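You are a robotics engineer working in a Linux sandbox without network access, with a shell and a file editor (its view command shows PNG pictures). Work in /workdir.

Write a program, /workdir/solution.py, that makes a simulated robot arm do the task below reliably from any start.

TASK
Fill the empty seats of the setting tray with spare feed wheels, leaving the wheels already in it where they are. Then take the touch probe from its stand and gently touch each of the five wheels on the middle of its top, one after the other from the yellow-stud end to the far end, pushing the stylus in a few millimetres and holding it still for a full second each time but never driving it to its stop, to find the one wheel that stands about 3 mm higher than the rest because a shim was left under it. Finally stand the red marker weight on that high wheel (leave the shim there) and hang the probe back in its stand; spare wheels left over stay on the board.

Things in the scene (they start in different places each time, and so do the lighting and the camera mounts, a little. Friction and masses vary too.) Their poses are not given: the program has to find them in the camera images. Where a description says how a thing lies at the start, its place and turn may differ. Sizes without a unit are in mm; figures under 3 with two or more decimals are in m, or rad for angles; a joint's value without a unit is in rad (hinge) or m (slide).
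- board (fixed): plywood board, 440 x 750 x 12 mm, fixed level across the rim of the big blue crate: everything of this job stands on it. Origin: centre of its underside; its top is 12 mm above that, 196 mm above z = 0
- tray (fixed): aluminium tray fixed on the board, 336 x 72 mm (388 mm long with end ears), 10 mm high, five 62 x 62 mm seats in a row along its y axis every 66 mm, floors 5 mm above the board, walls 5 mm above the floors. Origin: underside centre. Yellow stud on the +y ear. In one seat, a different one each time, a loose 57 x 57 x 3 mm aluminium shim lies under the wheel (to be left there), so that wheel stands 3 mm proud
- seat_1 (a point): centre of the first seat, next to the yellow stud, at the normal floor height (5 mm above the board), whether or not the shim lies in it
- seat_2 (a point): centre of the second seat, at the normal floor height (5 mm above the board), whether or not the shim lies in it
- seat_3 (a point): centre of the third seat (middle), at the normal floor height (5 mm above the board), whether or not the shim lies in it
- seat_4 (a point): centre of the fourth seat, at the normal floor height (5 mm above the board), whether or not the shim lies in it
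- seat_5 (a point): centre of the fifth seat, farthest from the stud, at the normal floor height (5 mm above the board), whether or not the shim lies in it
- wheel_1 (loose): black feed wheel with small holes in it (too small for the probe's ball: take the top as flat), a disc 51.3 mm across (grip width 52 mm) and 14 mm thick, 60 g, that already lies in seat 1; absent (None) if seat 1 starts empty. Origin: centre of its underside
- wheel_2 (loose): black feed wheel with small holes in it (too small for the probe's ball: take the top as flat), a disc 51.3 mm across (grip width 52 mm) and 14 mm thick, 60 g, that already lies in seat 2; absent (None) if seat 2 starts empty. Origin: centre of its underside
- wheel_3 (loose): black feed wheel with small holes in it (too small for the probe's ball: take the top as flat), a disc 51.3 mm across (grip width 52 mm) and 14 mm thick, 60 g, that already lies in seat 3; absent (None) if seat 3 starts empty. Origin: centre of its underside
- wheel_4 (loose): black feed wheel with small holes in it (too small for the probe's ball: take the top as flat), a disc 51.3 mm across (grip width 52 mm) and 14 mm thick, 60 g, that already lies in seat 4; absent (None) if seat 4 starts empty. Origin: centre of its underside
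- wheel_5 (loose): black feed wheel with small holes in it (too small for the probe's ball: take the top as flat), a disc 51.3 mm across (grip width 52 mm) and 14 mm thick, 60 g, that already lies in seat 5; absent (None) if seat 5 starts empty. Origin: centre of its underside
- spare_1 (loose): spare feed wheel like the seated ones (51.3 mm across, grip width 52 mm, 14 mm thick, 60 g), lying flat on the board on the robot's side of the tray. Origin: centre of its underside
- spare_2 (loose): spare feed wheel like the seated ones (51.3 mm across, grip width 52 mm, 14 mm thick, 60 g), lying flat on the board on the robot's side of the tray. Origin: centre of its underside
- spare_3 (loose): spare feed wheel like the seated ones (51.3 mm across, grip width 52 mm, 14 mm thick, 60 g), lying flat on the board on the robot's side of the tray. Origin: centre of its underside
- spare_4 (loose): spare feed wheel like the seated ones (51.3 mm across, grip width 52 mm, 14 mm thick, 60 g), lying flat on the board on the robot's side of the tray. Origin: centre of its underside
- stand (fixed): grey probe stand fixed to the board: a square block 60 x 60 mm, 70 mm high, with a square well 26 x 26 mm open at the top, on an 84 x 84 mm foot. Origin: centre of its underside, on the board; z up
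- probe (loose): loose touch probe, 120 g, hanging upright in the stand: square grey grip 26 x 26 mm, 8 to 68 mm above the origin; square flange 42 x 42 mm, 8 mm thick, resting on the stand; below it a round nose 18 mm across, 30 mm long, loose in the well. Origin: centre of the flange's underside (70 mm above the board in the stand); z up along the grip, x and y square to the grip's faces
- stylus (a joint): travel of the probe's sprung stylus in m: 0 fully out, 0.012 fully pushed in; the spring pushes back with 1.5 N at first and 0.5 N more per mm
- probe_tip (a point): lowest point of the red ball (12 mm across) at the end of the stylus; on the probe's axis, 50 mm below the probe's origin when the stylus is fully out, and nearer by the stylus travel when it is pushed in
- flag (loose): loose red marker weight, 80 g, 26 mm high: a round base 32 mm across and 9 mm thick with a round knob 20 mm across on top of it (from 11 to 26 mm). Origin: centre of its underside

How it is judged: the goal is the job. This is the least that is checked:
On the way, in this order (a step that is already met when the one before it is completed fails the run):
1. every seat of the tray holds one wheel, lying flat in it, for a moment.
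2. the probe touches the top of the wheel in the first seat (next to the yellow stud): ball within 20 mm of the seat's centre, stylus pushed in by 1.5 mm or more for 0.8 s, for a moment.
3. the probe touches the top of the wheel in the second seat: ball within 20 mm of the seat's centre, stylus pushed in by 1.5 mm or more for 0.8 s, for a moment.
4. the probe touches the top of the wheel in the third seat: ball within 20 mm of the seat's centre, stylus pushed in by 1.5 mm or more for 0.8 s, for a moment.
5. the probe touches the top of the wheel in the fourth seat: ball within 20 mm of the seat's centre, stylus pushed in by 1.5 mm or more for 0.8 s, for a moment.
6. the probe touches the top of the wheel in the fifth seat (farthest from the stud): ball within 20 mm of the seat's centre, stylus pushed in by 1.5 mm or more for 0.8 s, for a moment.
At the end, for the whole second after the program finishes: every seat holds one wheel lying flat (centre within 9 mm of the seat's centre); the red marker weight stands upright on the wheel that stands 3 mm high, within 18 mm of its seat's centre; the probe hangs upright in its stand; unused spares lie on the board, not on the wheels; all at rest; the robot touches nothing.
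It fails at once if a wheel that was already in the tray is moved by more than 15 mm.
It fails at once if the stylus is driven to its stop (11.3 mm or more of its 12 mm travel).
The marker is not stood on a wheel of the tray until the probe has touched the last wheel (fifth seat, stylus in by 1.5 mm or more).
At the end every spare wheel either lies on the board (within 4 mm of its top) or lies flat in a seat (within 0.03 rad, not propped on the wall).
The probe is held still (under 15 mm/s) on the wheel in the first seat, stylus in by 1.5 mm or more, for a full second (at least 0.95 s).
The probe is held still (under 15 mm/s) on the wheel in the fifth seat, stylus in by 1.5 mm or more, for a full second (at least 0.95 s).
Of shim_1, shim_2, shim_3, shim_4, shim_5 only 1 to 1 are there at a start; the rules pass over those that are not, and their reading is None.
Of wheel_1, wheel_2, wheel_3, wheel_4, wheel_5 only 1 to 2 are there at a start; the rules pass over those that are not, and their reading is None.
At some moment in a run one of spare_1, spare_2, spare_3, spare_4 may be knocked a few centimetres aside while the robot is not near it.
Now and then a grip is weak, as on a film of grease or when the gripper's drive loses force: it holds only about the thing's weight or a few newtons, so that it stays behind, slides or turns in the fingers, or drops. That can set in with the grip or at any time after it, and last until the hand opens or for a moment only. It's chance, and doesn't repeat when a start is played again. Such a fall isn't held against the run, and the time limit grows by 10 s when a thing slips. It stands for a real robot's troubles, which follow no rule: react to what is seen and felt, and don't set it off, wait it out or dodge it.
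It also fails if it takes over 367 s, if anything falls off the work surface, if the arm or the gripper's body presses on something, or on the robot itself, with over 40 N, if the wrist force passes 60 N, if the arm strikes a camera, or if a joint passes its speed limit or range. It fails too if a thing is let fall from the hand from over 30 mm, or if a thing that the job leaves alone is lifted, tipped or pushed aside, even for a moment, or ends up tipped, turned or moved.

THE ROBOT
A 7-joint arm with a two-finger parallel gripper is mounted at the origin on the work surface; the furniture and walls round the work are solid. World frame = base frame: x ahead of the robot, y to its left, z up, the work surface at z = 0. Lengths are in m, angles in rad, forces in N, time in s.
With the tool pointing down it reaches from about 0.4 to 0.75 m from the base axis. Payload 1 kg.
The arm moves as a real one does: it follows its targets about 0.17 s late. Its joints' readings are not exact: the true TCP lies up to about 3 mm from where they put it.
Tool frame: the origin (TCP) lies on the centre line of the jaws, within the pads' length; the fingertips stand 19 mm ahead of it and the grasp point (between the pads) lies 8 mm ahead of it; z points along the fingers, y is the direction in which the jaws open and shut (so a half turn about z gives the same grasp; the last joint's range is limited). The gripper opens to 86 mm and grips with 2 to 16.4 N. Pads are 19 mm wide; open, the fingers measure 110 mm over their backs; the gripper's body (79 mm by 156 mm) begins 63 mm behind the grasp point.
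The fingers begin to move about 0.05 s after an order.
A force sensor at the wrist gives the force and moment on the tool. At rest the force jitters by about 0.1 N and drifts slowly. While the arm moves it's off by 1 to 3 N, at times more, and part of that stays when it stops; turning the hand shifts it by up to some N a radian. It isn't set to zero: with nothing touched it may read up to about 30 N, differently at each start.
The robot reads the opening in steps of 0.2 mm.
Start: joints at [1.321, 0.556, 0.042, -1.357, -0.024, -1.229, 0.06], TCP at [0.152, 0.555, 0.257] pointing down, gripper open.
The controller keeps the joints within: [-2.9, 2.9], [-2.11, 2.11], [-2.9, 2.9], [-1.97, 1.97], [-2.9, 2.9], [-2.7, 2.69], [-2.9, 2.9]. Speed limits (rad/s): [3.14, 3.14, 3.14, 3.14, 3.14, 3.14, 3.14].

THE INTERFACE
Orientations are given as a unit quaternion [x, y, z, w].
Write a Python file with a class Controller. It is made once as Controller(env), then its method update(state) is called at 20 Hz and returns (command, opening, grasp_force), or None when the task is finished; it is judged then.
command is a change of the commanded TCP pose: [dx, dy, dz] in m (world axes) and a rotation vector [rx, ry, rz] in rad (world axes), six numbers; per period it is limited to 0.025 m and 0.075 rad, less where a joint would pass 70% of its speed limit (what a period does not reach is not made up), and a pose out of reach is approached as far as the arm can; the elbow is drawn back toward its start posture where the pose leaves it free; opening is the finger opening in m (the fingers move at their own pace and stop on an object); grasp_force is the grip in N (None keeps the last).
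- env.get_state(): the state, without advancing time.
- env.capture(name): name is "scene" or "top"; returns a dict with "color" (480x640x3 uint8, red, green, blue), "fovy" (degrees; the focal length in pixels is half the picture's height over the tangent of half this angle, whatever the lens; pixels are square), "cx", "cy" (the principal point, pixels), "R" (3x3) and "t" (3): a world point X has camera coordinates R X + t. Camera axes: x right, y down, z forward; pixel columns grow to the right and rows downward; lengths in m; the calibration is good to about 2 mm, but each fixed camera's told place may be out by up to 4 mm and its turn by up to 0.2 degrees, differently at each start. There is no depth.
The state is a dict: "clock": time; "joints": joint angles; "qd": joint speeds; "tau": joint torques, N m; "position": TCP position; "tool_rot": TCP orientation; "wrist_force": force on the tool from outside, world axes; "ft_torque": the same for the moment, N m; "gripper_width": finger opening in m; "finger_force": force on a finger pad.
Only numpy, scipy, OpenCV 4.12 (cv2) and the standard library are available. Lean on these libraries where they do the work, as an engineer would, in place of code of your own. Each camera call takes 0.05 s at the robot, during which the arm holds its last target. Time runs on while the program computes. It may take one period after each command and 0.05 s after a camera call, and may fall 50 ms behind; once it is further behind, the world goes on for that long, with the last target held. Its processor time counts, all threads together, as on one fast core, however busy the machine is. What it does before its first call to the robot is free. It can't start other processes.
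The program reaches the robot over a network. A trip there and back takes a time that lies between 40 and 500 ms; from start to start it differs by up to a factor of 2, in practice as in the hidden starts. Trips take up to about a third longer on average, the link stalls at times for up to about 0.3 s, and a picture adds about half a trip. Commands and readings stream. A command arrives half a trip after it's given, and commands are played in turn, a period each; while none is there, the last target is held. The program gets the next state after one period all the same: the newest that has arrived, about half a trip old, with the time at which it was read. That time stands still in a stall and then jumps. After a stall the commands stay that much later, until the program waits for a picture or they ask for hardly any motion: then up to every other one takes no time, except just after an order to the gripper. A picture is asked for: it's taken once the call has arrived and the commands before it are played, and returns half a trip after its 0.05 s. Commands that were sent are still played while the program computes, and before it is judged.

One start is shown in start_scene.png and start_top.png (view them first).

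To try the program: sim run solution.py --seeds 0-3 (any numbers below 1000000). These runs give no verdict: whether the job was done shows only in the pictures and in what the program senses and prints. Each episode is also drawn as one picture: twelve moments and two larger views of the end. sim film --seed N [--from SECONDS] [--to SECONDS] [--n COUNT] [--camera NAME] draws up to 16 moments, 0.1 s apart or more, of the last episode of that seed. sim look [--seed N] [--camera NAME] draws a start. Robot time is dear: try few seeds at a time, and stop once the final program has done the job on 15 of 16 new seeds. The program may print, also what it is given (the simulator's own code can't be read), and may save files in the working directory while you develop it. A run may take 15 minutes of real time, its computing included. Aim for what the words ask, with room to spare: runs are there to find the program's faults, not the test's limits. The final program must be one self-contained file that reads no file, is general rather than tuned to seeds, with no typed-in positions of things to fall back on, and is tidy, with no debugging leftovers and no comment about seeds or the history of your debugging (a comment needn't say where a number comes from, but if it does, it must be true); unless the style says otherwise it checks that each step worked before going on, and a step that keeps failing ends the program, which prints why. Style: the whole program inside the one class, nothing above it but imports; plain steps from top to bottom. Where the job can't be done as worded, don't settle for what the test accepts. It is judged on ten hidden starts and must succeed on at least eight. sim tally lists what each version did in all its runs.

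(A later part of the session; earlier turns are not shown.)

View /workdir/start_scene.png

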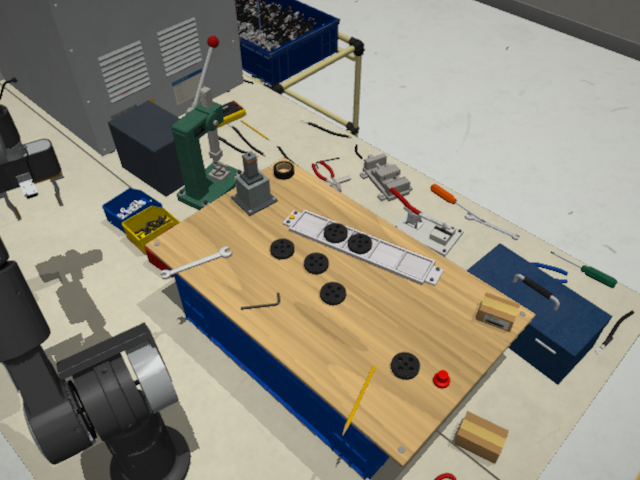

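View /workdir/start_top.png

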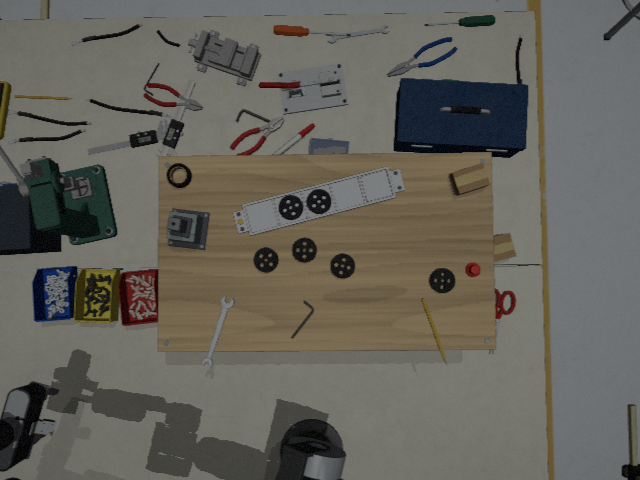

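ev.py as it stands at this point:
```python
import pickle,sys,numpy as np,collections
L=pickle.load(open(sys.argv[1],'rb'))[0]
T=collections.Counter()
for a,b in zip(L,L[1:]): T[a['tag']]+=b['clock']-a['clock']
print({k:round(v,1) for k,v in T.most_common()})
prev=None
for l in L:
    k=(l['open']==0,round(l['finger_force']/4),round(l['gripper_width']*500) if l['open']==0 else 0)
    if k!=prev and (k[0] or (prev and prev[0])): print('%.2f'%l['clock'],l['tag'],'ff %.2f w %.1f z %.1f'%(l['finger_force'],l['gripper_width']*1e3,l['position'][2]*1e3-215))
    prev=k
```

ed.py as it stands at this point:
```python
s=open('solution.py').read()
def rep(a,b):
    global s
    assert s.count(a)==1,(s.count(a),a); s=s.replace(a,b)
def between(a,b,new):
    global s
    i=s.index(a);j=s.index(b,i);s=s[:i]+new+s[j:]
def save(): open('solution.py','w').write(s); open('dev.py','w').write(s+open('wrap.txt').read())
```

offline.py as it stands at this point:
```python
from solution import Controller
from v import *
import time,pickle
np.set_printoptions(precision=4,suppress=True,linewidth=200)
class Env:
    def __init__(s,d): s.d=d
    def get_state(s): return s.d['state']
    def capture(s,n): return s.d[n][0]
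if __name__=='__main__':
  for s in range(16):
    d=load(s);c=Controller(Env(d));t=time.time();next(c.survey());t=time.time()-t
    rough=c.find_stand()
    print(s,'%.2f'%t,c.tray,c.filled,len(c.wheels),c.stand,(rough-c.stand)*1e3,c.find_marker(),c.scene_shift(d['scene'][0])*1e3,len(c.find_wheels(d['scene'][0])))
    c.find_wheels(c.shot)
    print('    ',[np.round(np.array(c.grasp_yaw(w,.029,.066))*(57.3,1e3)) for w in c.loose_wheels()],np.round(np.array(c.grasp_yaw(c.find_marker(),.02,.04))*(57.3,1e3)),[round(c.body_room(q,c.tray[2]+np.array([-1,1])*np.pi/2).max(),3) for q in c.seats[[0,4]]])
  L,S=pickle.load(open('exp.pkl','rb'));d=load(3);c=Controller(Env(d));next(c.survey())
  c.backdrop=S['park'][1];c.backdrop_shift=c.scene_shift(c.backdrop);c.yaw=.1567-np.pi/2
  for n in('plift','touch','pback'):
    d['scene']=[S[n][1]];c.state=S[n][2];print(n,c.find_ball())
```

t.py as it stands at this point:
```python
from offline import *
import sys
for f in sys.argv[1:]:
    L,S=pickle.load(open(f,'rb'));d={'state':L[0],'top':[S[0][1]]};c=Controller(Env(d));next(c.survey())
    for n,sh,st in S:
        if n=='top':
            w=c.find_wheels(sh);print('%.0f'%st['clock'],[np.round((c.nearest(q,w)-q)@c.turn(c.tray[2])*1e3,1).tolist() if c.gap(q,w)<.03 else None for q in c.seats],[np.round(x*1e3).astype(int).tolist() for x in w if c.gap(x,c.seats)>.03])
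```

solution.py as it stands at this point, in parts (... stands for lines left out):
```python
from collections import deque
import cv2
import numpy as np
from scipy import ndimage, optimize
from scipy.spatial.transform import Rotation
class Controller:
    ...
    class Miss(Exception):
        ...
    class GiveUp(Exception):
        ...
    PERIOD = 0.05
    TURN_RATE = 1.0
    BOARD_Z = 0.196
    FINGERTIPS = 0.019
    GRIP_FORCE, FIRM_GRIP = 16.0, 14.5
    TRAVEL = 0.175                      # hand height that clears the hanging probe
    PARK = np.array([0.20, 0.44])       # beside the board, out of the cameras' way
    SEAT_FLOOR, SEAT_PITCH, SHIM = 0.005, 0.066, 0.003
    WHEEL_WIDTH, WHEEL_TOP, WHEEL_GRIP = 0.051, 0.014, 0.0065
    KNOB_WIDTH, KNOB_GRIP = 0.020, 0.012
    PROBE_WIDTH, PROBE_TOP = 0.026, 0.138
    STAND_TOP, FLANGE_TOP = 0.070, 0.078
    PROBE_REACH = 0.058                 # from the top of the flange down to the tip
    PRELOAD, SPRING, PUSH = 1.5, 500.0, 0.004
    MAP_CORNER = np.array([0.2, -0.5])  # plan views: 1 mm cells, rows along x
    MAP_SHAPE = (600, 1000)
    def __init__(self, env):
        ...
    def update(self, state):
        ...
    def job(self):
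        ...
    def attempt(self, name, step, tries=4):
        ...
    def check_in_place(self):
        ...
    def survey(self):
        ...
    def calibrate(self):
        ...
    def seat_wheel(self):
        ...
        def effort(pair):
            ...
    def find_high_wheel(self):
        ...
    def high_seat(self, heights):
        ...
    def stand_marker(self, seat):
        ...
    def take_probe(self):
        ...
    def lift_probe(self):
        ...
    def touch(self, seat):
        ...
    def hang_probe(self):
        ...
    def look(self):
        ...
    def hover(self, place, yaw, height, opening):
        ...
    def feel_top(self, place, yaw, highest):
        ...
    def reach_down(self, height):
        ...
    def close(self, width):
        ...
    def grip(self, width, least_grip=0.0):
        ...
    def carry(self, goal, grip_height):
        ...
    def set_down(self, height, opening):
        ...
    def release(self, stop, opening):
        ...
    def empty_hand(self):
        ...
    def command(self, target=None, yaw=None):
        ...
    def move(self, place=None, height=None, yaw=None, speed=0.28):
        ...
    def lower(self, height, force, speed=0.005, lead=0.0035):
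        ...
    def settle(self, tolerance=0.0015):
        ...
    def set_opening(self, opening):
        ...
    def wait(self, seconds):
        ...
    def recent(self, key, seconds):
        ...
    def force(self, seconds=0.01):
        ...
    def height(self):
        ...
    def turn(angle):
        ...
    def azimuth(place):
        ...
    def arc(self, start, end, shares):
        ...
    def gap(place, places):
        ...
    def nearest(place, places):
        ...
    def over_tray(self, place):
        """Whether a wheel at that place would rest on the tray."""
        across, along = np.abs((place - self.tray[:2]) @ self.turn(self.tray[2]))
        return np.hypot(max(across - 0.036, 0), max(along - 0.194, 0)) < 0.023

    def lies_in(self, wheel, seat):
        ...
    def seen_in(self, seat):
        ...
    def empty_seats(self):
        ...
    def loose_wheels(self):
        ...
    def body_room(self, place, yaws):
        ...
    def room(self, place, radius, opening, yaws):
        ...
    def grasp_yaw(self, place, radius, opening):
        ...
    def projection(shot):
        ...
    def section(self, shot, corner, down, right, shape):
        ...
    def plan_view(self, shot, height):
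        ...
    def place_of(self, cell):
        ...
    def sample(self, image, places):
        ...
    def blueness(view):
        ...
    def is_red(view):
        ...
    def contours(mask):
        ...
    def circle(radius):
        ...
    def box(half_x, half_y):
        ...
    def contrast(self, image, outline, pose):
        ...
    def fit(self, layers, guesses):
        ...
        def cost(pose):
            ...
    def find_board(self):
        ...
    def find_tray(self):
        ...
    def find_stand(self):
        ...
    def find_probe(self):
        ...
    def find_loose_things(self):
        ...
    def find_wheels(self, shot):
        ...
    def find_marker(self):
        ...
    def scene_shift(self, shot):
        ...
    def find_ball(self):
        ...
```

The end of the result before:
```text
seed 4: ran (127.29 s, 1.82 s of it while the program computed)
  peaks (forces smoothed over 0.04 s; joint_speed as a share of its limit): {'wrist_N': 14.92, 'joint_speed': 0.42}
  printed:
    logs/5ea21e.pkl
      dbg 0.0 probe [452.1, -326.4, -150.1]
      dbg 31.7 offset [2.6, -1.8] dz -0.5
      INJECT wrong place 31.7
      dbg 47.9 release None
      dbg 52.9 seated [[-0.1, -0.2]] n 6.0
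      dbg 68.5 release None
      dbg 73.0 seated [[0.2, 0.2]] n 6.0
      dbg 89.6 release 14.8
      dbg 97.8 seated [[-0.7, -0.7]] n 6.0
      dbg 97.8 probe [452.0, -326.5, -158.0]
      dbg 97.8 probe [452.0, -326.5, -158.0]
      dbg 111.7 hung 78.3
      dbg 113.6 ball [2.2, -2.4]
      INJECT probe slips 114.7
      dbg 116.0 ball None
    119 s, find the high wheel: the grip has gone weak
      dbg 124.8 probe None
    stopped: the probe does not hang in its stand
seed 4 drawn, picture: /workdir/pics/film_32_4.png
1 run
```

```bash
cd /workdir; python3 ev.py logs/5ea21e.pkl | tail -22 | cut -c1-100; sim film --seed 4 --from 114.4 --to 117.4 --n 16
```

View /workdir/pics/film_32_4.png

```text
60.58 close ff 0.00 w 51.5 z 6.2
60.63 close ff 16.00 w 50.4 z 6.2
68.52 release ff 16.00 w 50.4 z 12.2
81.88 close ff 0.00 w 65.9 z 6.3
81.97 close ff 0.00 w 63.1 z 6.3
82.03 close ff 0.00 w 60.4 z 6.2
82.06 close ff 0.00 w 58.7 z 6.2
82.12 close ff 0.00 w 54.5 z 6.2
82.17 close ff 0.00 w 51.5 z 6.2
82.22 close ff 16.01 w 50.1 z 6.2
92.78 release ff 16.00 w 50.1 z 18.4
111.14 close ff 4.32 w 33.0 z 77.2
111.33 close ff 4.05 w 29.7 z 77.3
111.38 close ff 7.23 w 27.0 z 77.4
111.44 close ff 16.89 w 25.9 z 77.4
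115.16 hang_probe ff 0.00 w 27.8 z 146.3
115.25 hang_probe ff 0.00 w 25.9 z 146.7
115.29 hang_probe ff 0.00 w 20.3 z 146.5
115.34 hang_probe ff 0.00 w 12.1 z 146.5
115.41 hang_probe ff 0.00 w 3.3 z 146.5
115.45 hang_probe ff 0.00 w 1.4 z 146.5
115.50 hang_probe ff 0.00 w 0.5 z 146.5
picture: /workdir/pics/part_4_4.png
```

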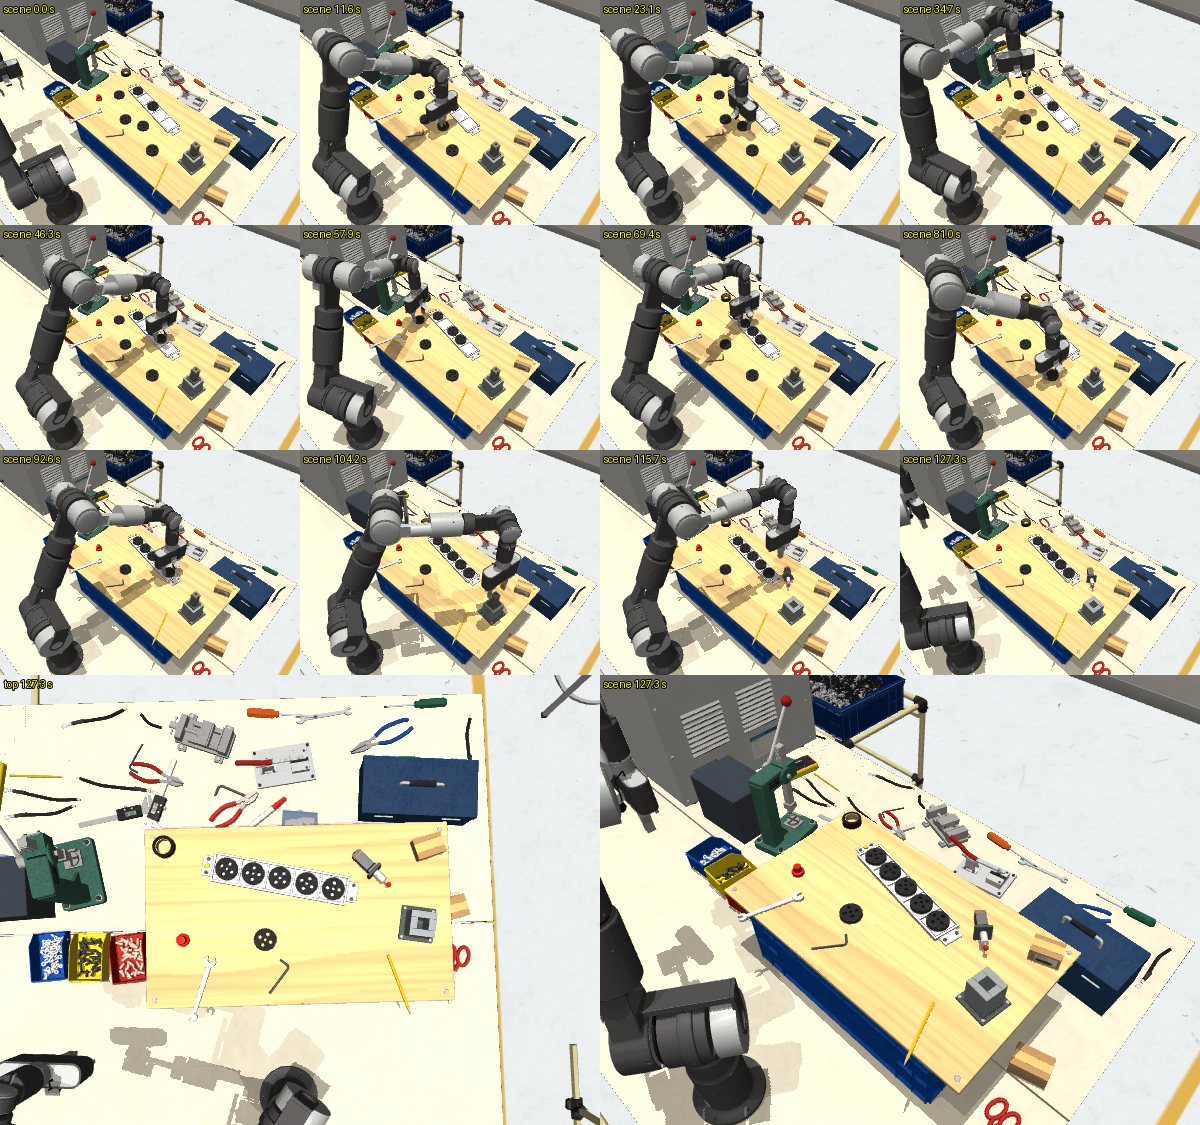

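```bash
cd /workdir; python3 - <<'E'
s=open('inj.txt').read()
a="tag=='touch' and len(s.heights)==0 and np.linalg.norm(s.target[:2]-s.stand)>.1"
assert a in s
open('inj.txt','w').write(s.replace(a,"tag=='lower' and len(s.heights)==2"))
E
cat dev.py inj.txt > inj.py; sim run inj.py --seeds 4
```

```bash
cd /workdir; sed -n 1,420p solution.py
```

```text
seed 4: ran (250.32 s, 3.05 s of it while the program computed)
  peaks (forces smoothed over 0.04 s; joint_speed as a share of its limit): {'wrist_N': 15.22, 'joint_speed': 0.42}
  printed:
    logs/5ea21e.pkl
      dbg 0.0 probe [452.1, -326.4, -150.1]
      dbg 30.3 offset [2.3, -1.7] dz -0.5
      INJECT wrong place 30.3
      dbg 46.4 release None
      dbg 51.4 seated [[-0.6, -0.4]] n 6.0
      dbg 67.1 release None
      dbg 71.6 seated [[-0.2, 0.2]] n 6.0
      dbg 87.9 release 14.8
      dbg 97.8 seated [[-1.0, -0.4]] n 6.0
      dbg 97.8 probe [452.2, -326.3, -147.3]
      dbg 97.8 probe [452.2, -326.3, -147.3]
      dbg 111.8 hung 78.3
      dbg 113.7 ball [2.1, -1.8]
      dbg 117.9 ball [-0.8, 0.2]
      INJECT probe slips 137.3
      dbg 139.5 ball [-0.7, 9.9]
      dbg 143.3 ball [2.0, 8.8]
      dbg 152.6 release 87.8
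    156 s, find the high wheel: the grip has gone weak
      dbg 160.8 probe [450.9, -325.6, -153.2]
      dbg 174.8 hung 78.4
      dbg 176.7 ball [1.7, -0.9]
      dbg 180.2 ball [-0.9, 0.1]
      dbg 207.2 ball [0.4, -0.7]
      dbg 211.0 ball [1.5, -0.2]
      dbg 218.7 release None
      dbg 224.7 probe [451.2, -326.1, -149.9]
    wheel heights, mm: [ 0.  -0.1  0.1 -0.1  2.9]
      dbg 242.7 release None
      dbg 247.8 marker [1.3, -0.9]
      dbg 247.8 probe [451.2, -326.1, -152.4]
    done: the marker stands on the wheel in seat 5
seed 4 drawn, picture: /workdir/pics/film_33_4.png
1 run
```

```text
from collections import deque

import cv2
import numpy as np
from scipy import ndimage, optimize
from scipy.spatial.transform import Rotation


class Controller:
    """Fills the tray, finds the shimmed wheel with the probe and marks it.

    The steps are generators that yield one command per period. A "height" is
    measured from the top of the board; the hand's height is that of its
    fingertips. Things are located in the top camera's frame, and `offset`
    carries such a place over to where the arm has to be sent.
    """

    class Miss(Exception):
        """A step did not work, and may be tried again."""

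    class GiveUp(Exception):
        """The job cannot go on."""

    PERIOD = 0.05
    TURN_RATE = 1.0
    BOARD_Z = 0.196
    FINGERTIPS = 0.019
    GRIP_FORCE, FIRM_GRIP = 16.0, 14.5
    TRAVEL = 0.175                      # hand height that clears the hanging probe
    PARK = np.array([0.20, 0.44])       # beside the board, out of the cameras' way

    SEAT_FLOOR, SEAT_PITCH, SHIM = 0.005, 0.066, 0.003
    WHEEL_WIDTH, WHEEL_TOP, WHEEL_GRIP = 0.051, 0.014, 0.0065
    KNOB_WIDTH, KNOB_GRIP = 0.020, 0.012
    PROBE_WIDTH, PROBE_TOP = 0.026, 0.138
    STAND_TOP, FLANGE_TOP = 0.070, 0.078
    PROBE_REACH = 0.058                 # from the top of the flange down to the tip
    PRELOAD, SPRING, PUSH = 1.5, 500.0, 0.004

    MAP_CORNER = np.array([0.2, -0.5])  # plan views: 1 mm cells, rows along x
    MAP_SHAPE = (600, 1000)

    def __init__(self, env):
        self.env = env
        self.state = env.get_state()
        self.history = deque([self.state], maxlen=60)
        self.target = np.array(self.state["position"], float)
        self.rotation = Rotation.from_quat(self.state["tool_rot"])
        self.yaw = self.rotation.as_euler("xyz")[2]
        self.opening = self.state["gripper_width"]
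        self.held_width, self.least_grip = None, 0.0
        self.filled, self.heights = set(), []
        self.offset = np.zeros(2)
        self.board_z = self.BOARD_Z + self.FINGERTIPS
        self.steps = self.job()

    def update(self, state):
        if state["clock"] > self.state["clock"]:
            self.history.append(state)
        self.state = state
        try:
            return next(self.steps, None)
        except (self.GiveUp, self.Miss) as reason:
            print(f"stopped: {reason}")
            return None

    # ------------------------------------------------------------------ the job

    def job(self):
        yield from self.attempt("survey", self.survey)
        yield from self.attempt("calibrate", self.calibrate)
        while self.empty_seats():
            yield from self.attempt("seat a wheel", self.seat_wheel)
        self.check_in_place()
        high = yield from self.attempt("find the high wheel", self.find_high_wheel)
        yield from self.attempt("stand the marker", lambda: self.stand_marker(high))
        self.check_in_place()
        print(f"done: the marker stands on the wheel in seat {high + 1}")

    def attempt(self, name, step, tries=4):
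        """Runs a step; after a miss, withdraws, looks afresh and tries again."""
        for _ in range(tries):
            try:
                return (yield from step())
            except self.Miss as miss:
                print(f"{self.state['clock']:.0f} s, {name}: {miss}")
                yield from self.empty_hand()
                yield from self.look()
        raise self.GiveUp(f"'{name}' failed {tries} times")

    def check_in_place(self):
        """Ends the job unless the last picture shows a full, tidy tray and the hanging probe."""
        if not all(self.seen_in(seat) for seat in range(5)):
            raise self.GiveUp("a wheel is not seen in its seat")
        if any(self.over_tray(wheel) for wheel in self.loose_wheels()):
            raise self.GiveUp("a spare lies on the tray")
        if self.find_probe() is None:
            raise self.GiveUp("the probe does not hang in its stand")

    def survey(self):
        """Locates what is fixed, and notes which seats are filled already."""
        self.shot = self.env.capture("top")
        self.find_board()
        self.tray = self.find_tray()
        along = self.turn(self.tray[2])[:, 1]
        self.seats = self.tray[:2] + np.outer(np.arange(2, -3, -1), along) * self.SEAT_PITCH
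        self.stand = self.find_stand()
        probe = self.find_probe()
        if probe is None:
            raise self.Miss("the probe is not seen in its stand")
        self.stand = probe[:2]
        self.find_loose_things()
        self.filled = {i for i, seat in enumerate(self.seats) if self.gap(seat, self.wheels) < 0.008}
        if len(self.wheels) < len(self.seats):
            raise self.Miss("too few wheels are seen")
        yield from self.wait(self.PERIOD)

    def calibrate(self):
        """Feels a spare's height, centres it under the hand and sees where that is."""
        spares = [w for w in self.loose_wheels() if np.linalg.norm(w - self.stand) > 0.13]
        if not spares:
            raise self.Miss("no spare lies clear of the stand")
        turns = np.radians(np.arange(-90, 1, 15))
        options = [(w, self.azimuth(w) + a + np.array([0, np.pi / 2])) for w in spares for a in turns]
        wheel, yaws = max(options, key=lambda o: self.room(o[0], 0.029, 0.080, o[1]).min()
                          - 0.02 * np.linalg.norm(o[0] - self.tray[:2]))
        others = [w for w in self.wheels if np.linalg.norm(w - wheel) > 0.001]

        top = yield from self.feel_top(wheel, yaws[0], self.WHEEL_TOP)
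        if abs(top - self.WHEEL_TOP) > 0.005:
            raise self.Miss("the spare's top is not felt where it should be")
        self.board_z += top - self.WHEEL_TOP
        for yaw in yaws:
            yield from self.set_opening(0.080)
            yield from self.move(height=self.WHEEL_TOP + 0.006, yaw=yaw, speed=0.05)
            yield from self.reach_down(self.WHEEL_GRIP)
            yield from self.close(self.WHEEL_WIDTH)
            self.target[:2] = centred = self.state["position"][:2]
            yield from self.set_opening(0.070)
            yield from self.move(height=self.WHEEL_TOP + 0.012, speed=0.05)
        yield from self.look()

        seen = self.nearest(centred, self.wheels)
        changes = [w for w in others if self.gap(w, self.wheels) > 0.002]
        changes += [w for w in self.wheels if w is not seen and self.gap(w, others) > 0.002]
        if np.linalg.norm(centred - seen) > 0.013 or self.gap(seen, changes) < 0.09:
            raise self.Miss("the centred spare may have been knocked")
        self.offset = centred - seen

    def seat_wheel(self):
        """Puts one loose wheel into an empty seat, and checks that it lies in it."""
        def effort(pair):
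            wheel, seat = pair
            awkward = self.grasp_yaw(wheel, 0.029, 0.066)[1] < 0.003 or np.hypot(*wheel) < 0.395
            return not self.over_tray(wheel), awkward, np.linalg.norm(wheel - self.seats[seat])

        empty = self.empty_seats()
        if not empty:
            return
        pairs = [(wheel, seat) for wheel in self.loose_wheels() for seat in empty]
        if not pairs:
            raise self.Miss("no spare wheel is seen")
        wheel, seat = min(pairs, key=effort)
        yaw, room = self.grasp_yaw(wheel, 0.029, 0.066)
        if room <= 0:
            raise self.Miss("there is no room for the fingers round any spare")

        underside = 0.0
        overlaps = sum(np.linalg.norm(wheel - w) < 0.048 for w in self.wheels) > 1
        if self.over_tray(wheel) or overlaps:
            underside = (yield from self.feel_top(wheel, yaw, 0.036)) - self.WHEEL_TOP
            yield from self.set_opening(0.066)
        else:
            yield from self.hover(wheel, yaw, self.WHEEL_TOP + 0.008, 0.066)
        yield from self.reach_down(underside + self.WHEEL_GRIP)
        yield from self.grip(self.WHEEL_WIDTH)
        yield from self.carry(self.seats[seat], self.WHEEL_GRIP)
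        yield from self.set_down(self.SEAT_FLOOR + self.WHEEL_GRIP, self.WHEEL_WIDTH + 0.010)
        yield from self.look()
        if seat in self.empty_seats():
            raise self.Miss(f"the wheel does not lie in seat {seat + 1}")

    def find_high_wheel(self):
        """Takes the probe, touches the five wheels and hangs it back; returns the high seat.

        If the grip fails, the probe goes back to be gripped anew, and the next try
        goes on with the wheel that is due.
        """
        yield from self.take_probe()
        try:
            yield from self.lift_probe()
            for seat in self.seats[len(self.heights):]:
                self.heights.append((yield from self.touch(seat)))
        except self.Miss:
            yield from self.hang_probe()
            raise
        yield from self.hang_probe()
        yield from self.look()
        self.check_in_place()
        heights, self.heights = np.array(self.heights), []
        return self.high_seat(heights)

    def high_seat(self, heights):
        """The seat whose shim explains the heights, allowing the arm's readings a slight slope."""
        print("wheel heights, mm:", np.round(1000 * (heights - np.median(heights)), 1))
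        place = np.arange(-2, 3)
        level = heights - self.SHIM * np.eye(5)
        level -= level.mean(axis=1, keepdims=True)
        slope = np.clip(level @ place / (place @ place), -0.0004, 0.0004)
        misfit = np.linalg.norm(level - np.outer(slope, place), axis=1)
        best, second = np.argsort(misfit)[:2]
        if misfit[best] > 0.0013 or misfit[second] < 2 * misfit[best]:
            raise self.Miss("the heights do not single out one wheel")
        return best

    def stand_marker(self, seat):
        """Stands the marker on the wheel in that seat, and checks that it is there."""
        marker = self.find_marker()
        if marker is None:
            raise self.Miss("the marker is not seen standing upright")
        yaw, room = self.grasp_yaw(marker, 0.020, 0.040)
        underside = 0.0
        if self.over_tray(marker) or self.gap(marker, self.wheels) < 0.035:
            underside = (yield from self.feel_top(marker, yaw, 0.050)) - 0.026
            yield from self.set_opening(0.040)
        elif room <= 0:
            raise self.Miss("there is no room for the fingers round the marker")
        else:
            yield from self.hover(marker, yaw, 0.034, 0.040)
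        yield from self.reach_down(underside + self.KNOB_GRIP)
        yield from self.grip(self.KNOB_WIDTH)
        yield from self.carry(self.seats[seat], self.KNOB_GRIP)
        yield from self.set_down(self.SEAT_FLOOR + self.SHIM + self.WHEEL_TOP + self.KNOB_GRIP, 0.040)
        yield from self.look()
        marker = self.find_marker()
        if marker is None or np.linalg.norm(marker - self.seats[seat]) > 0.012:
            raise self.Miss("the marker does not stand on the high wheel")

    # ---------------------------------------------------------------- the probe

    def take_probe(self):
        """Grips the probe with the fingertips on its flange, so a touch cannot push it up."""
        probe = self.find_probe()
        if probe is None:
            raise self.GiveUp("the probe does not hang in its stand")
        self.backdrop = self.env.capture("scene")
        self.backdrop_shift = self.scene_shift(self.backdrop)
        yaws = [probe[2] + quarter * np.pi / 2 for quarter in range(-3, 3)]
        yaw = min((y for y in yaws if abs(y - self.azimuth(probe)) < 2.6), key=lambda y: abs(y + np.pi / 2))
        yield from self.hover(probe[:2], yaw, self.PROBE_TOP + 0.008, 0.060)
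        yield from self.reach_down(self.PROBE_TOP - 0.008)
        yield from self.move(height=self.FLANGE_TOP + 0.006, speed=0.05)
        yield from self.set_opening(0.033)
        yield from self.settle()
        flange = yield from self.lower(self.FLANGE_TOP - 0.006, force=1.5)
        if flange is None:
            raise self.Miss("the probe's flange is not felt")
        self.hung_height = flange + 0.0005
        yield from self.move(height=self.hung_height, speed=0.02)
        yield from self.settle()
        yield from self.grip(self.PROBE_WIDTH, least_grip=self.FIRM_GRIP)

    def lift_probe(self):
        """Lifts the probe clear of the stand, and checks that it came along."""
        self.ball_rest = np.zeros(2)
        yield from self.move(height=self.hung_height + 0.065, speed=0.06)
        yield from self.settle()
        ball = self.find_ball()
        if ball is None or np.abs(ball).max() > 0.008:
            raise self.Miss("the probe has slid in the fingers")
        self.ball_rest = ball

    def touch(self, seat):
        """Presses the stylus on a wheel for over a second; returns the wheel's height."""
        wheel = self.nearest(seat, self.wheels)
        level = self.hung_height - self.FLANGE_TOP + self.PROBE_REACH + self.SEAT_FLOOR + self.WHEEL_TOP
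        above = level + 0.008
        from_stand = self.height() > above + 0.02
        yield from self.move(wheel + self.offset, speed=0.2 if from_stand else 0.08)
        yield from self.settle()
        if from_stand:
            ball = self.find_ball()
            if ball is not None and np.abs(ball - self.ball_rest).max() > 0.007:
                raise self.Miss("the probe has slid in the fingers")
            if ball is not None:
                yield from self.move(height=above + 0.003, speed=0.06)
            elif (yield from self.lower(above, force=2.0, speed=0.015, lead=0.005)) is not None:
                raise self.Miss("the probe has slid in the fingers")
            yield from self.settle()

        contact = yield from self.lower(level - 0.005, force=1.2)
        if contact is None:
            raise self.Miss("the stylus does not meet the wheel")
        contact += max(0.0, self.force() - self.unloaded - self.PRELOAD) / self.SPRING
        if contact > level + self.SHIM + 0.003:
            raise self.Miss("the stylus meets the wheel too early")
        yield from self.move(height=contact - self.PUSH, speed=0.005)
        yield from self.settle()
        yield from self.wait(1.25)
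        depth = (self.force(1.0) - self.unloaded - self.PRELOAD) / self.SPRING
        if not 0.002 < depth < 0.008:
            raise self.Miss("the stylus is not pushed in as far as it should be")
        yield from self.move(height=contact + 0.001, speed=0.006)
        yield from self.move(height=above, speed=0.025)
        yield from self.settle(0.003)
        return contact

    def hang_probe(self):
        """Brings the probe back into the stand, allowing for any slide in the fingers."""
        self.held_width = None
        if self.state["gripper_width"] < self.PROBE_WIDTH - 0.004:
            return
        well = self.stand + self.offset
        away = np.linalg.norm(self.target[:2] - well) > 0.01
        if away:
            clear = self.hung_height + 0.068
            yield from self.move(height=clear, speed=0.06)
            yield from self.settle(0.003)
            ball = self.find_ball()
            clear += 0.04 if ball is None else max(0.0, ball[1] - self.ball_rest[1])
            yield from self.move(height=clear, speed=0.08)
            yield from self.move(well, speed=0.2)
        for nudge in 0.003 * np.array([[0, 0], [0, 1], [0, -1], [1, 0], [-1, 0]]):
            yield from self.settle()
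            if self.state["gripper_width"] < self.PROBE_WIDTH - 0.004:
                return
            ball = self.find_ball()
            still_in_well = ball is None and not away
            aside, slid = (0.0, 0.0) if ball is None else ball - self.ball_rest
            aside *= abs(aside) > 0.003
            yield from self.move(well + nudge - aside * self.turn(self.yaw)[:, 0], speed=0.03)
            yield from self.settle()
            stop = yield from self.lower(self.hung_height + 0.0005, force=2.2, speed=0.015, lead=0.006)
            if stop is None or still_in_well or stop < self.hung_height + slid + 0.022:
                yield from self.release(stop, 0.060)
                return
            yield from self.move(height=stop + 0.035, speed=0.05)
        raise self.GiveUp("the probe does not go into its stand")

    # ---------------------------------------------------- picking and placing

    def look(self):
        """Takes the arm out of the picture and locates the wheels."""
        yield from self.move(height=min(self.height() + 0.015, self.TRAVEL), speed=0.04)
        yield from self.move(height=self.TRAVEL, speed=0.2)
        yield from self.move(self.PARK, yaw=np.clip(self.yaw, *self.azimuth(self.PARK) + [-1.2, 1.2]))
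        yield from self.settle(0.02)
        self.shot = self.env.capture("top")
        self.find_loose_things()
        self.filled.update(filter(self.seen_in, self.empty_seats()))

    def hover(self, place, yaw, height, opening):
        """Goes over everything to a place, and down to a height above it."""
        self.opening = opening
        if self.height() < self.TRAVEL - 0.01:
            yield from self.move(height=self.TRAVEL, speed=0.2)
        yield from self.move(place + self.offset, self.TRAVEL, yaw)
        yield from self.settle(0.015)
        yield from self.move(height=height, speed=0.15)
        yield from self.settle()

    def feel_top(self, place, yaw, highest):
        """Returns the height of what lies at a place, felt with the shut fingers."""
        yield from self.hover(place, yaw, highest + 0.007, 0.008)
        top = yield from self.lower(0.008, force=1.5)
        if top is None:
            raise self.Miss("nothing is felt where the thing was seen")
        yield from self.move(height=top + 0.007, speed=0.012)
        yield from self.settle()
        return top

    def reach_down(self, height):
        """Lowers the open fingers round a thing."""
        yield from self.settle()
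        if (yield from self.lower(height, force=4.0, speed=0.015, lead=0.006)) is not None:
            yield from self.move(height=self.height() + 0.010, speed=0.04)
            raise self.Miss("a finger lands on something")
        yield from self.settle()

    def close(self, width):
        """Shuts the fingers on a thing of that width."""
        before = self.opening
        while self.opening > width - 0.006:
            self.opening -= 0.003
            yield self.command()
        self.opening = 0.0
        start = self.state["clock"]
        while self.state["clock"] < start + 2.0:
            yield self.command()
            widths = self.recent("gripper_width", 0.25)
            if widths.max() < before - 0.002 and np.ptp(widths) < 0.0003:
                break
        if abs(self.state["gripper_width"] - width) > 0.002:
            yield from self.set_opening(before)
            raise self.Miss("the fingers do not close on the thing squarely")

    def grip(self, width, least_grip=0.0):
        """Takes hold of a thing, anew if the grip feels weak; from then on the grip is watched."""
        before = self.opening
        for _ in range(3):
            yield from self.close(width)
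            if self.state["finger_force"] > self.FIRM_GRIP:
                self.held_width, self.least_grip = self.state["gripper_width"], least_grip
                return
            print(f"{self.state['clock']:.0f} s: the grip feels weak")
            yield from self.set_opening(before)
        raise self.Miss("the grip stays weak")

    def carry(self, goal, grip_height):
        """Carries a thing low to a place on the tray, coming in from the tray's near side."""
        across = self.turn(self.tray[2])[:, 0]
        across *= np.sign(across @ goal)
        start = self.target[:2] - self.offset
        route = [goal] if self.over_tray(start) else [goal - 0.055 * across, goal]
        path = np.vstack([self.arc(a, b, np.linspace(0, 1, 30)) for a, b in zip([start] + route, route)])
        near_stand = self.gap(self.stand, path) < 0.115
        height = grip_height + (self.PROBE_TOP + 0.015 if near_stand else 0.034)

        yaws = np.arctan2(across[1], across[0]) + np.array([-np.pi, np.pi]) / 2
        yaw = yaws[np.argmax(np.minimum(self.body_room(goal, yaws), 0.03) - 0.001 * abs(yaws - self.yaw))]
```

```bash
cd /workdir; python3 - <<'E'
from ed import *
rep("    STAND_TOP, FLANGE_TOP = 0.070, 0.078\n","    FLANGE_TOP = 0.078\n")
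rep("        self.board_z = self.BOARD_Z + self.FINGERTIPS\n","        self.board_z = self.BOARD_Z + self.FINGERTIPS  # the TCP's z with the fingertips on the board\n")
rep('''        across, along = np.abs((place - self.tray[:2]) @ self.turn(self.tray[2]))
        return np.hypot(max(across - 0.036, 0), max(along - 0.194, 0)) < 0.023
''','''        local = np.abs((place - self.tray[:2]) @ self.turn(self.tray[2]))
        body_and_ears = np.array([[0.036, 0.168], [0.022, 0.194]])
        return np.linalg.norm(np.maximum(local - body_and_ears, 0), axis=1).min() < 0.023
''')
save()
E
python3 offline.py | grep -v "^  " | cut -c1-50 | head -4; time sim run solution.py --seeds 100-107
```

```text
0 0.71 [ 0.6017 -0.1248 -0.2438] {2} 5 [ 0.4062 -0
1 0.64 [0.5936 0.0581 0.2228] {1} 5 [ 0.4889 -0.31
2 0.57 [ 0.6171 -0.0497 -0.204 ] {0} 5 [0.5602 0.1
3 0.64 [0.597  0.0013 0.042 ] {1, 3} 6 [ 0.3975 -0
seed 100: ran (218.54 s, 3.21 s of it while the program computed)
  peaks (forces smoothed over 0.04 s; joint_speed as a share of its limit): {'wrist_N': 10.23, 'joint_speed': 0.37}
  printed:
    30 s, calibrate: the centred spare may have been knocked
    wheel heights, mm: [-0.1 -0.   0.   0.   3. ]
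    209 s, stand the marker: the marker is not seen standing upright
    211 s, stand the marker: the marker is not seen standing upright
    213 s, stand the marker: the marker is not seen standing upright
    215 s, stand the marker: the marker is not seen standing upright
    stopped: 'stand the marker' failed 4 times
seed 101: ran (253.27 s, 2.31 s of it while the program computed)
  peaks (forces smoothed over 0.04 s; joint_speed as a share of its limit): {'wrist_N': 12.8, 'joint_speed': 0.4}
  printed:
    31 s, calibrate: the centred spare may have been knocked
    wheel heights, mm: [ 0.  -0.  -0.   3.   0.1]
    done: the marker stands on the wheel in seat 4
seed 102: ran (265.12 s, 2.42 s of it while the program computed)
  peaks (forces smoothed over 0.04 s; joint_speed as a share of its limit): {'wrist_N': 13.56, 'joint_speed': 0.41}
  printed:
    31 s, calibrate: the centred spare may have been knocked
    wheel heights, mm: [-0.  -0.   3.   0.1  0. ]
    done: the marker stands on the wheel in seat 3
seed 103: ran (248.05 s, 2.33 s of it while the program computed)
  peaks (forces smoothed over 0.04 s; joint_speed as a share of its limit): {'wrist_N': 12.96, 'joint_speed': 0.41}
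  printed:
    29 s, calibrate: the centred spare may have been knocked
    90 s: the grip feels weak
    wheel heights, mm: [ 2.6  0.  -0.   0.1 -0.1]
    done: the marker stands on the wheel in seat 1
seed 104: ran (250.57 s, 1.81 s of it while the program computed)
  peaks (forces smoothed over 0.04 s; joint_speed as a share of its limit): {'wrist_N': 12.7, 'joint_speed': 0.37}
  printed:
    29 s, calibrate: the centred spare may have been knocked
    wheel heights, mm: [ 0.1  3.1 -0.1 -0.   0. ]
    done: the marker stands on the wheel in seat 2
seed 105: ran (238.0 s, 2.22 s of it while the program computed)
  peaks (forces smoothed over 0.04 s; joint_speed as a share of its limit): {'wrist_N': 11.75, 'joint_speed': 0.41}
  printed:
    32 s, calibrate: the centred spare may have been knocked
    wheel heights, mm: [ 3.2  0.  -0.   0.1 -0. ]
    done: the marker stands on the wheel in seat 1
seed 106: ran (250.26 s, 2.42 s of it while the program computed)
  peaks (forces smoothed over 0.04 s; joint_speed as a share of its limit): {'wrist_N': 12.51, 'joint_speed': 0.37}
  printed:
    53 s, seat a wheel: the wheel does not lie in seat 5
    wheel heights, mm: [-0.1  0.   3.  -0.   0.2]
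    done: the marker stands on the wheel in seat 3
seed 107: ran (212.77 s, 1.59 s of it while the program computed)
  peaks (forces smoothed over 0.04 s; joint_speed as a share of its limit): {'wrist_N': 11.4, 'joint_speed': 0.41}
  printed:
    wheel heights, mm: [-0.2 -0.   3.2  0.   0. ]
    done: the marker stands on the wheel in seat 3
seed 100 drawn, picture: /workdir/pics/film_41_100.png
seed 101 drawn, picture: /workdir/pics/film_41_101.png
seed 102 drawn, picture: /workdir/pics/film_41_102.png
seed 103 drawn, picture: /workdir/pics/film_41_103.png
seed 104 drawn, picture: /workdir/pics/film_41_104.png
seed 105 drawn, picture: /workdir/pics/film_41_105.png
seed 106 drawn, picture: /workdir/pics/film_41_106.png
seed 107 drawn, picture: /workdir/pics/film_41_107.png
8 run

real	10m56.198s
user	0m0.031s
sys	0m0.013s
```

View /workdir/pics/film_41_100.png

View /workdir/pics/film_41_106.png

```bash
cd /workdir; for s in 101 102 103 104; do sim film --seed $s --from 3 --to 33 --n 16 --camera top; done
```

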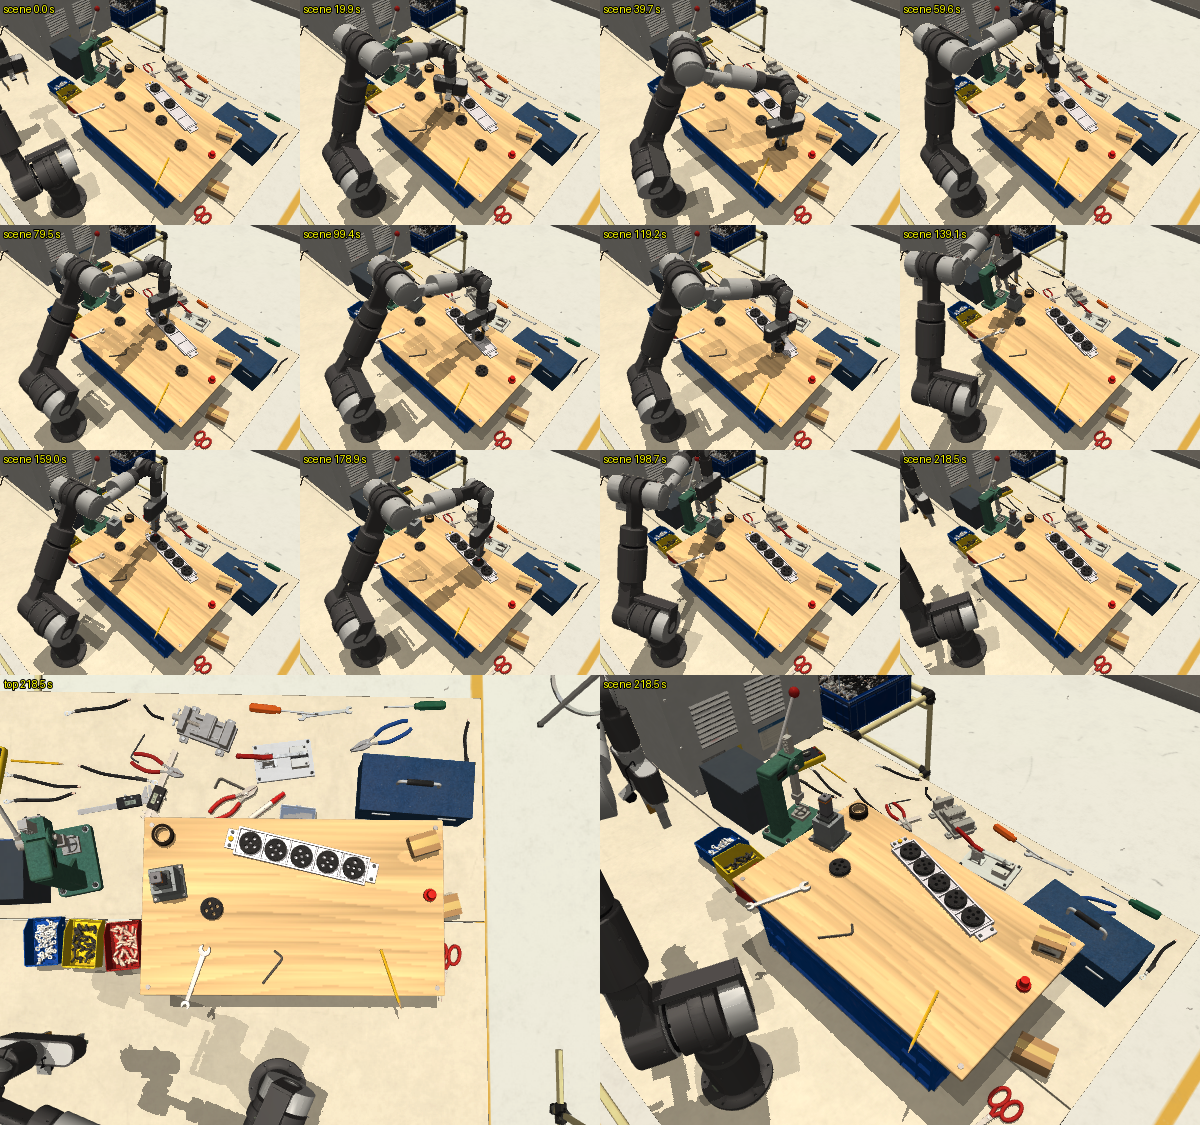

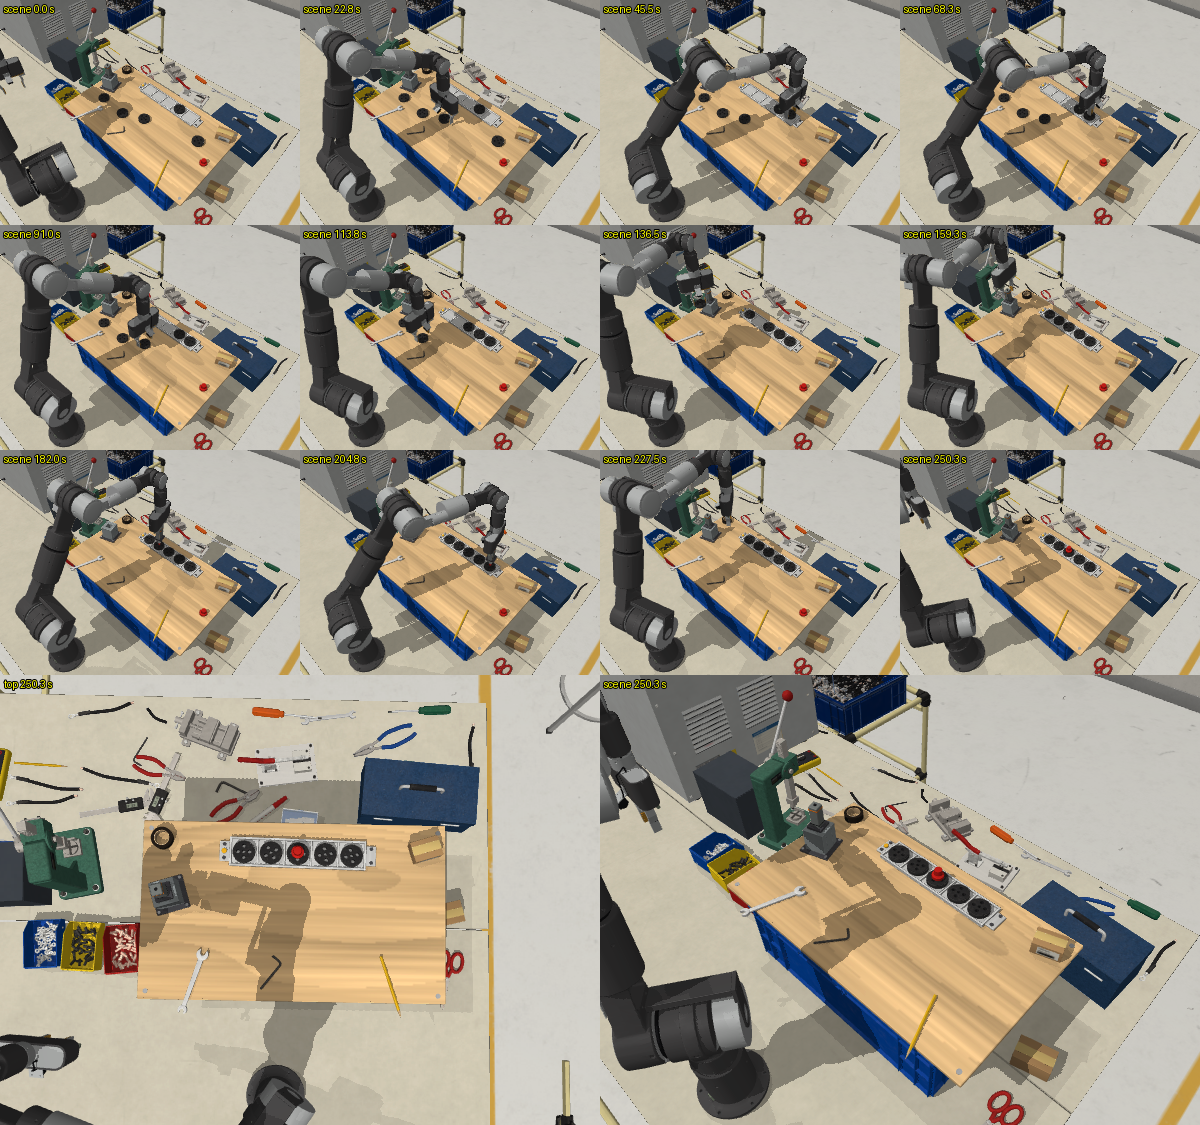

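```text
picture: /workdir/pics/part_5_101.png
picture: /workdir/pics/part_6_102.png
picture: /workdir/pics/part_7_103.png
picture: /workdir/pics/part_8_104.png
```

View /workdir/pics/part_5_101.png

```bash
cd /workdir; cat > short.txt <<'E'

Dev = Controller
class Controller(Dev):
    def job(s):
        yield from s.attempt("survey", s.survey)
        try:
            yield from s.calibrate()
        except s.Miss as m:
            print(m); return
        yield from s.attempt("seat", s.seat_wheel, tries=1)
E
cat dev.py short.txt > short.py; sim run short.py --seeds 100-102 | grep -v drawn; sim run short.py --seeds 106| grep -v drawn; python3 t.py $(ls -t logs/*.pkl | head -4) | cut -c1-200
```

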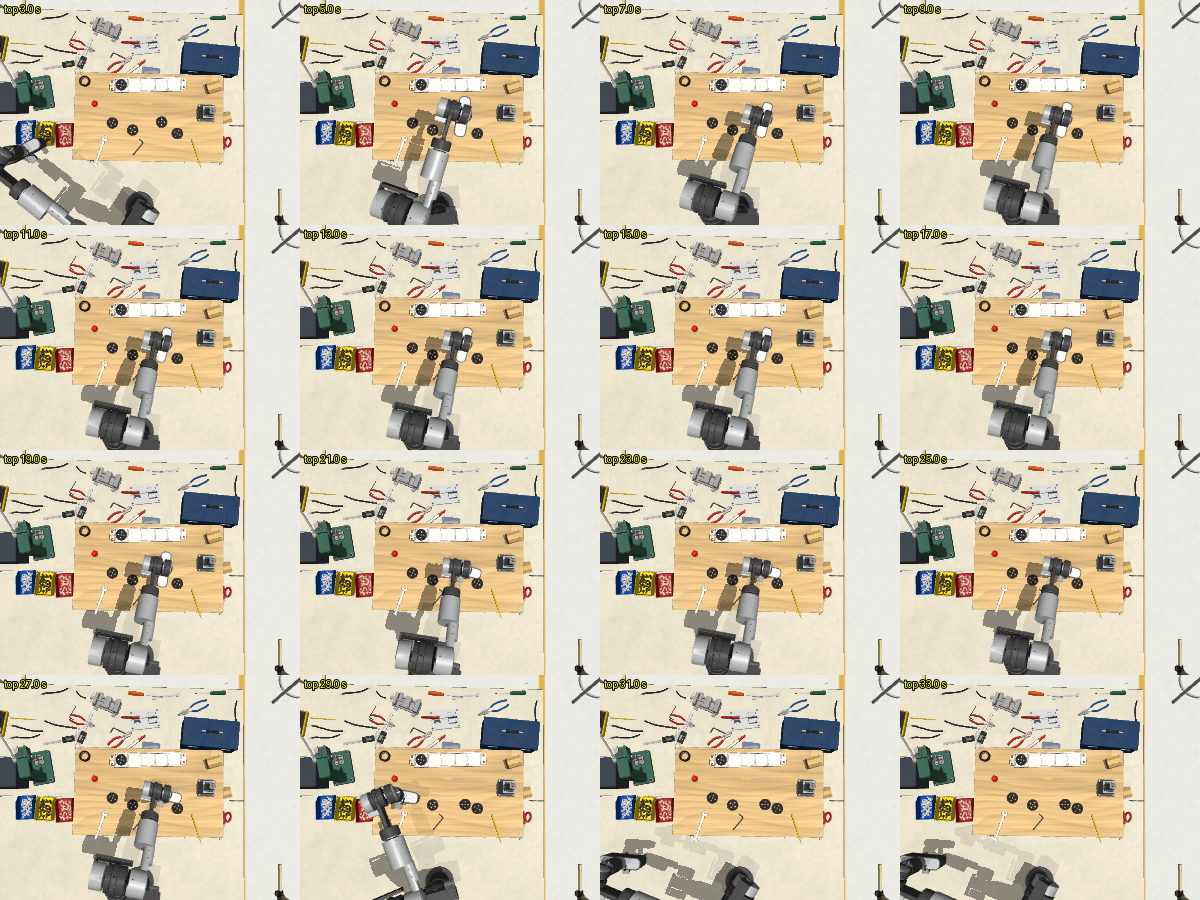

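```text
seed 100: ran (32.67 s, 1.04 s of it while the program computed)
  peaks (forces smoothed over 0.04 s; joint_speed as a share of its limit): {'wrist_N': 9.73, 'joint_speed': 0.37}
  printed:
    logs/4c35ea.pkl
      dbg 0.0 probe [542.2, 264.6, 163.8]
    the centred spare may have been knocked
seed 101: ran (33.21 s, 1.11 s of it while the program computed)
  peaks (forces smoothed over 0.04 s; joint_speed as a share of its limit): {'wrist_N': 12.34, 'joint_speed': 0.37}
  printed:
    logs/54107d.pkl
      dbg 0.0 probe [517.2, -324.6, -76.1]
    the centred spare may have been knocked
seed 102: ran (32.96 s, 0.62 s of it while the program computed)
  peaks (forces smoothed over 0.04 s; joint_speed as a share of its limit): {'wrist_N': 12.52, 'joint_speed': 0.37}
  printed:
    logs/771804.pkl
      dbg 0.0 probe [498.6, 274.6, -321.2]
    the centred spare may have been knocked
3 run
seed 106: ran (55.88 s, 1.09 s of it while the program computed)
  peaks (forces smoothed over 0.04 s; joint_speed as a share of its limit): {'wrist_N': 12.37, 'joint_speed': 0.41}
  printed:
    logs/b50a9d.pkl
      dbg 0.0 probe [522.4, 260.5, 264.6]
      dbg 30.1 offset [0.7, 1.9] dz -0.5
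      dbg 46.6 release None
    52 s, seat: the wheel does not lie in seat 5
    stopped: 'seat' failed 1 times
1 run
0 [None, None, None, [1.5, -1.2], None] [[429, 69], [435, 213], [474, -32], [541, -293]]
30 [None, None, None, [1.5, -1.2], None] [[429, 69], [436, 213], [475, -34], [542, -293]]
52 [None, None, None, [1.5, -1.2], [5.3, 5.1]] [[429, 69], [436, 213], [475, -34]]
54 [None, None, None, [1.5, -1.3], [5.4, 4.9]] [[429, 69], [436, 213], [475, -34]]
0 [[1.2, 1.0], None, [-1.1, 0.2], None, None] [[466, -256], [480, 156], [510, -102], [530, -2]]
31 [[1.1, 1.0], None, [-1.1, 0.4], None, None] [[466, -256], [480, 156], [510, -102], [565, 6]]
0 [None, None, [2.3, -1.2], None, None] [[385, -175], [458, 21], [469, 164], [475, -84]]
31 [None, None, [2.1, -1.2], None, None] [[419, -145], [458, 21], [469, 164], [482, -81]]
0 [[1.1, 1.6], None, None, None, None] [[412, -182], [424, 40], [457, 142], [467, -103]]
31 [[1.1, 1.6], None, None, None, None] [[412, -182], [424, 40], [430, -121], [457, 142]]
```

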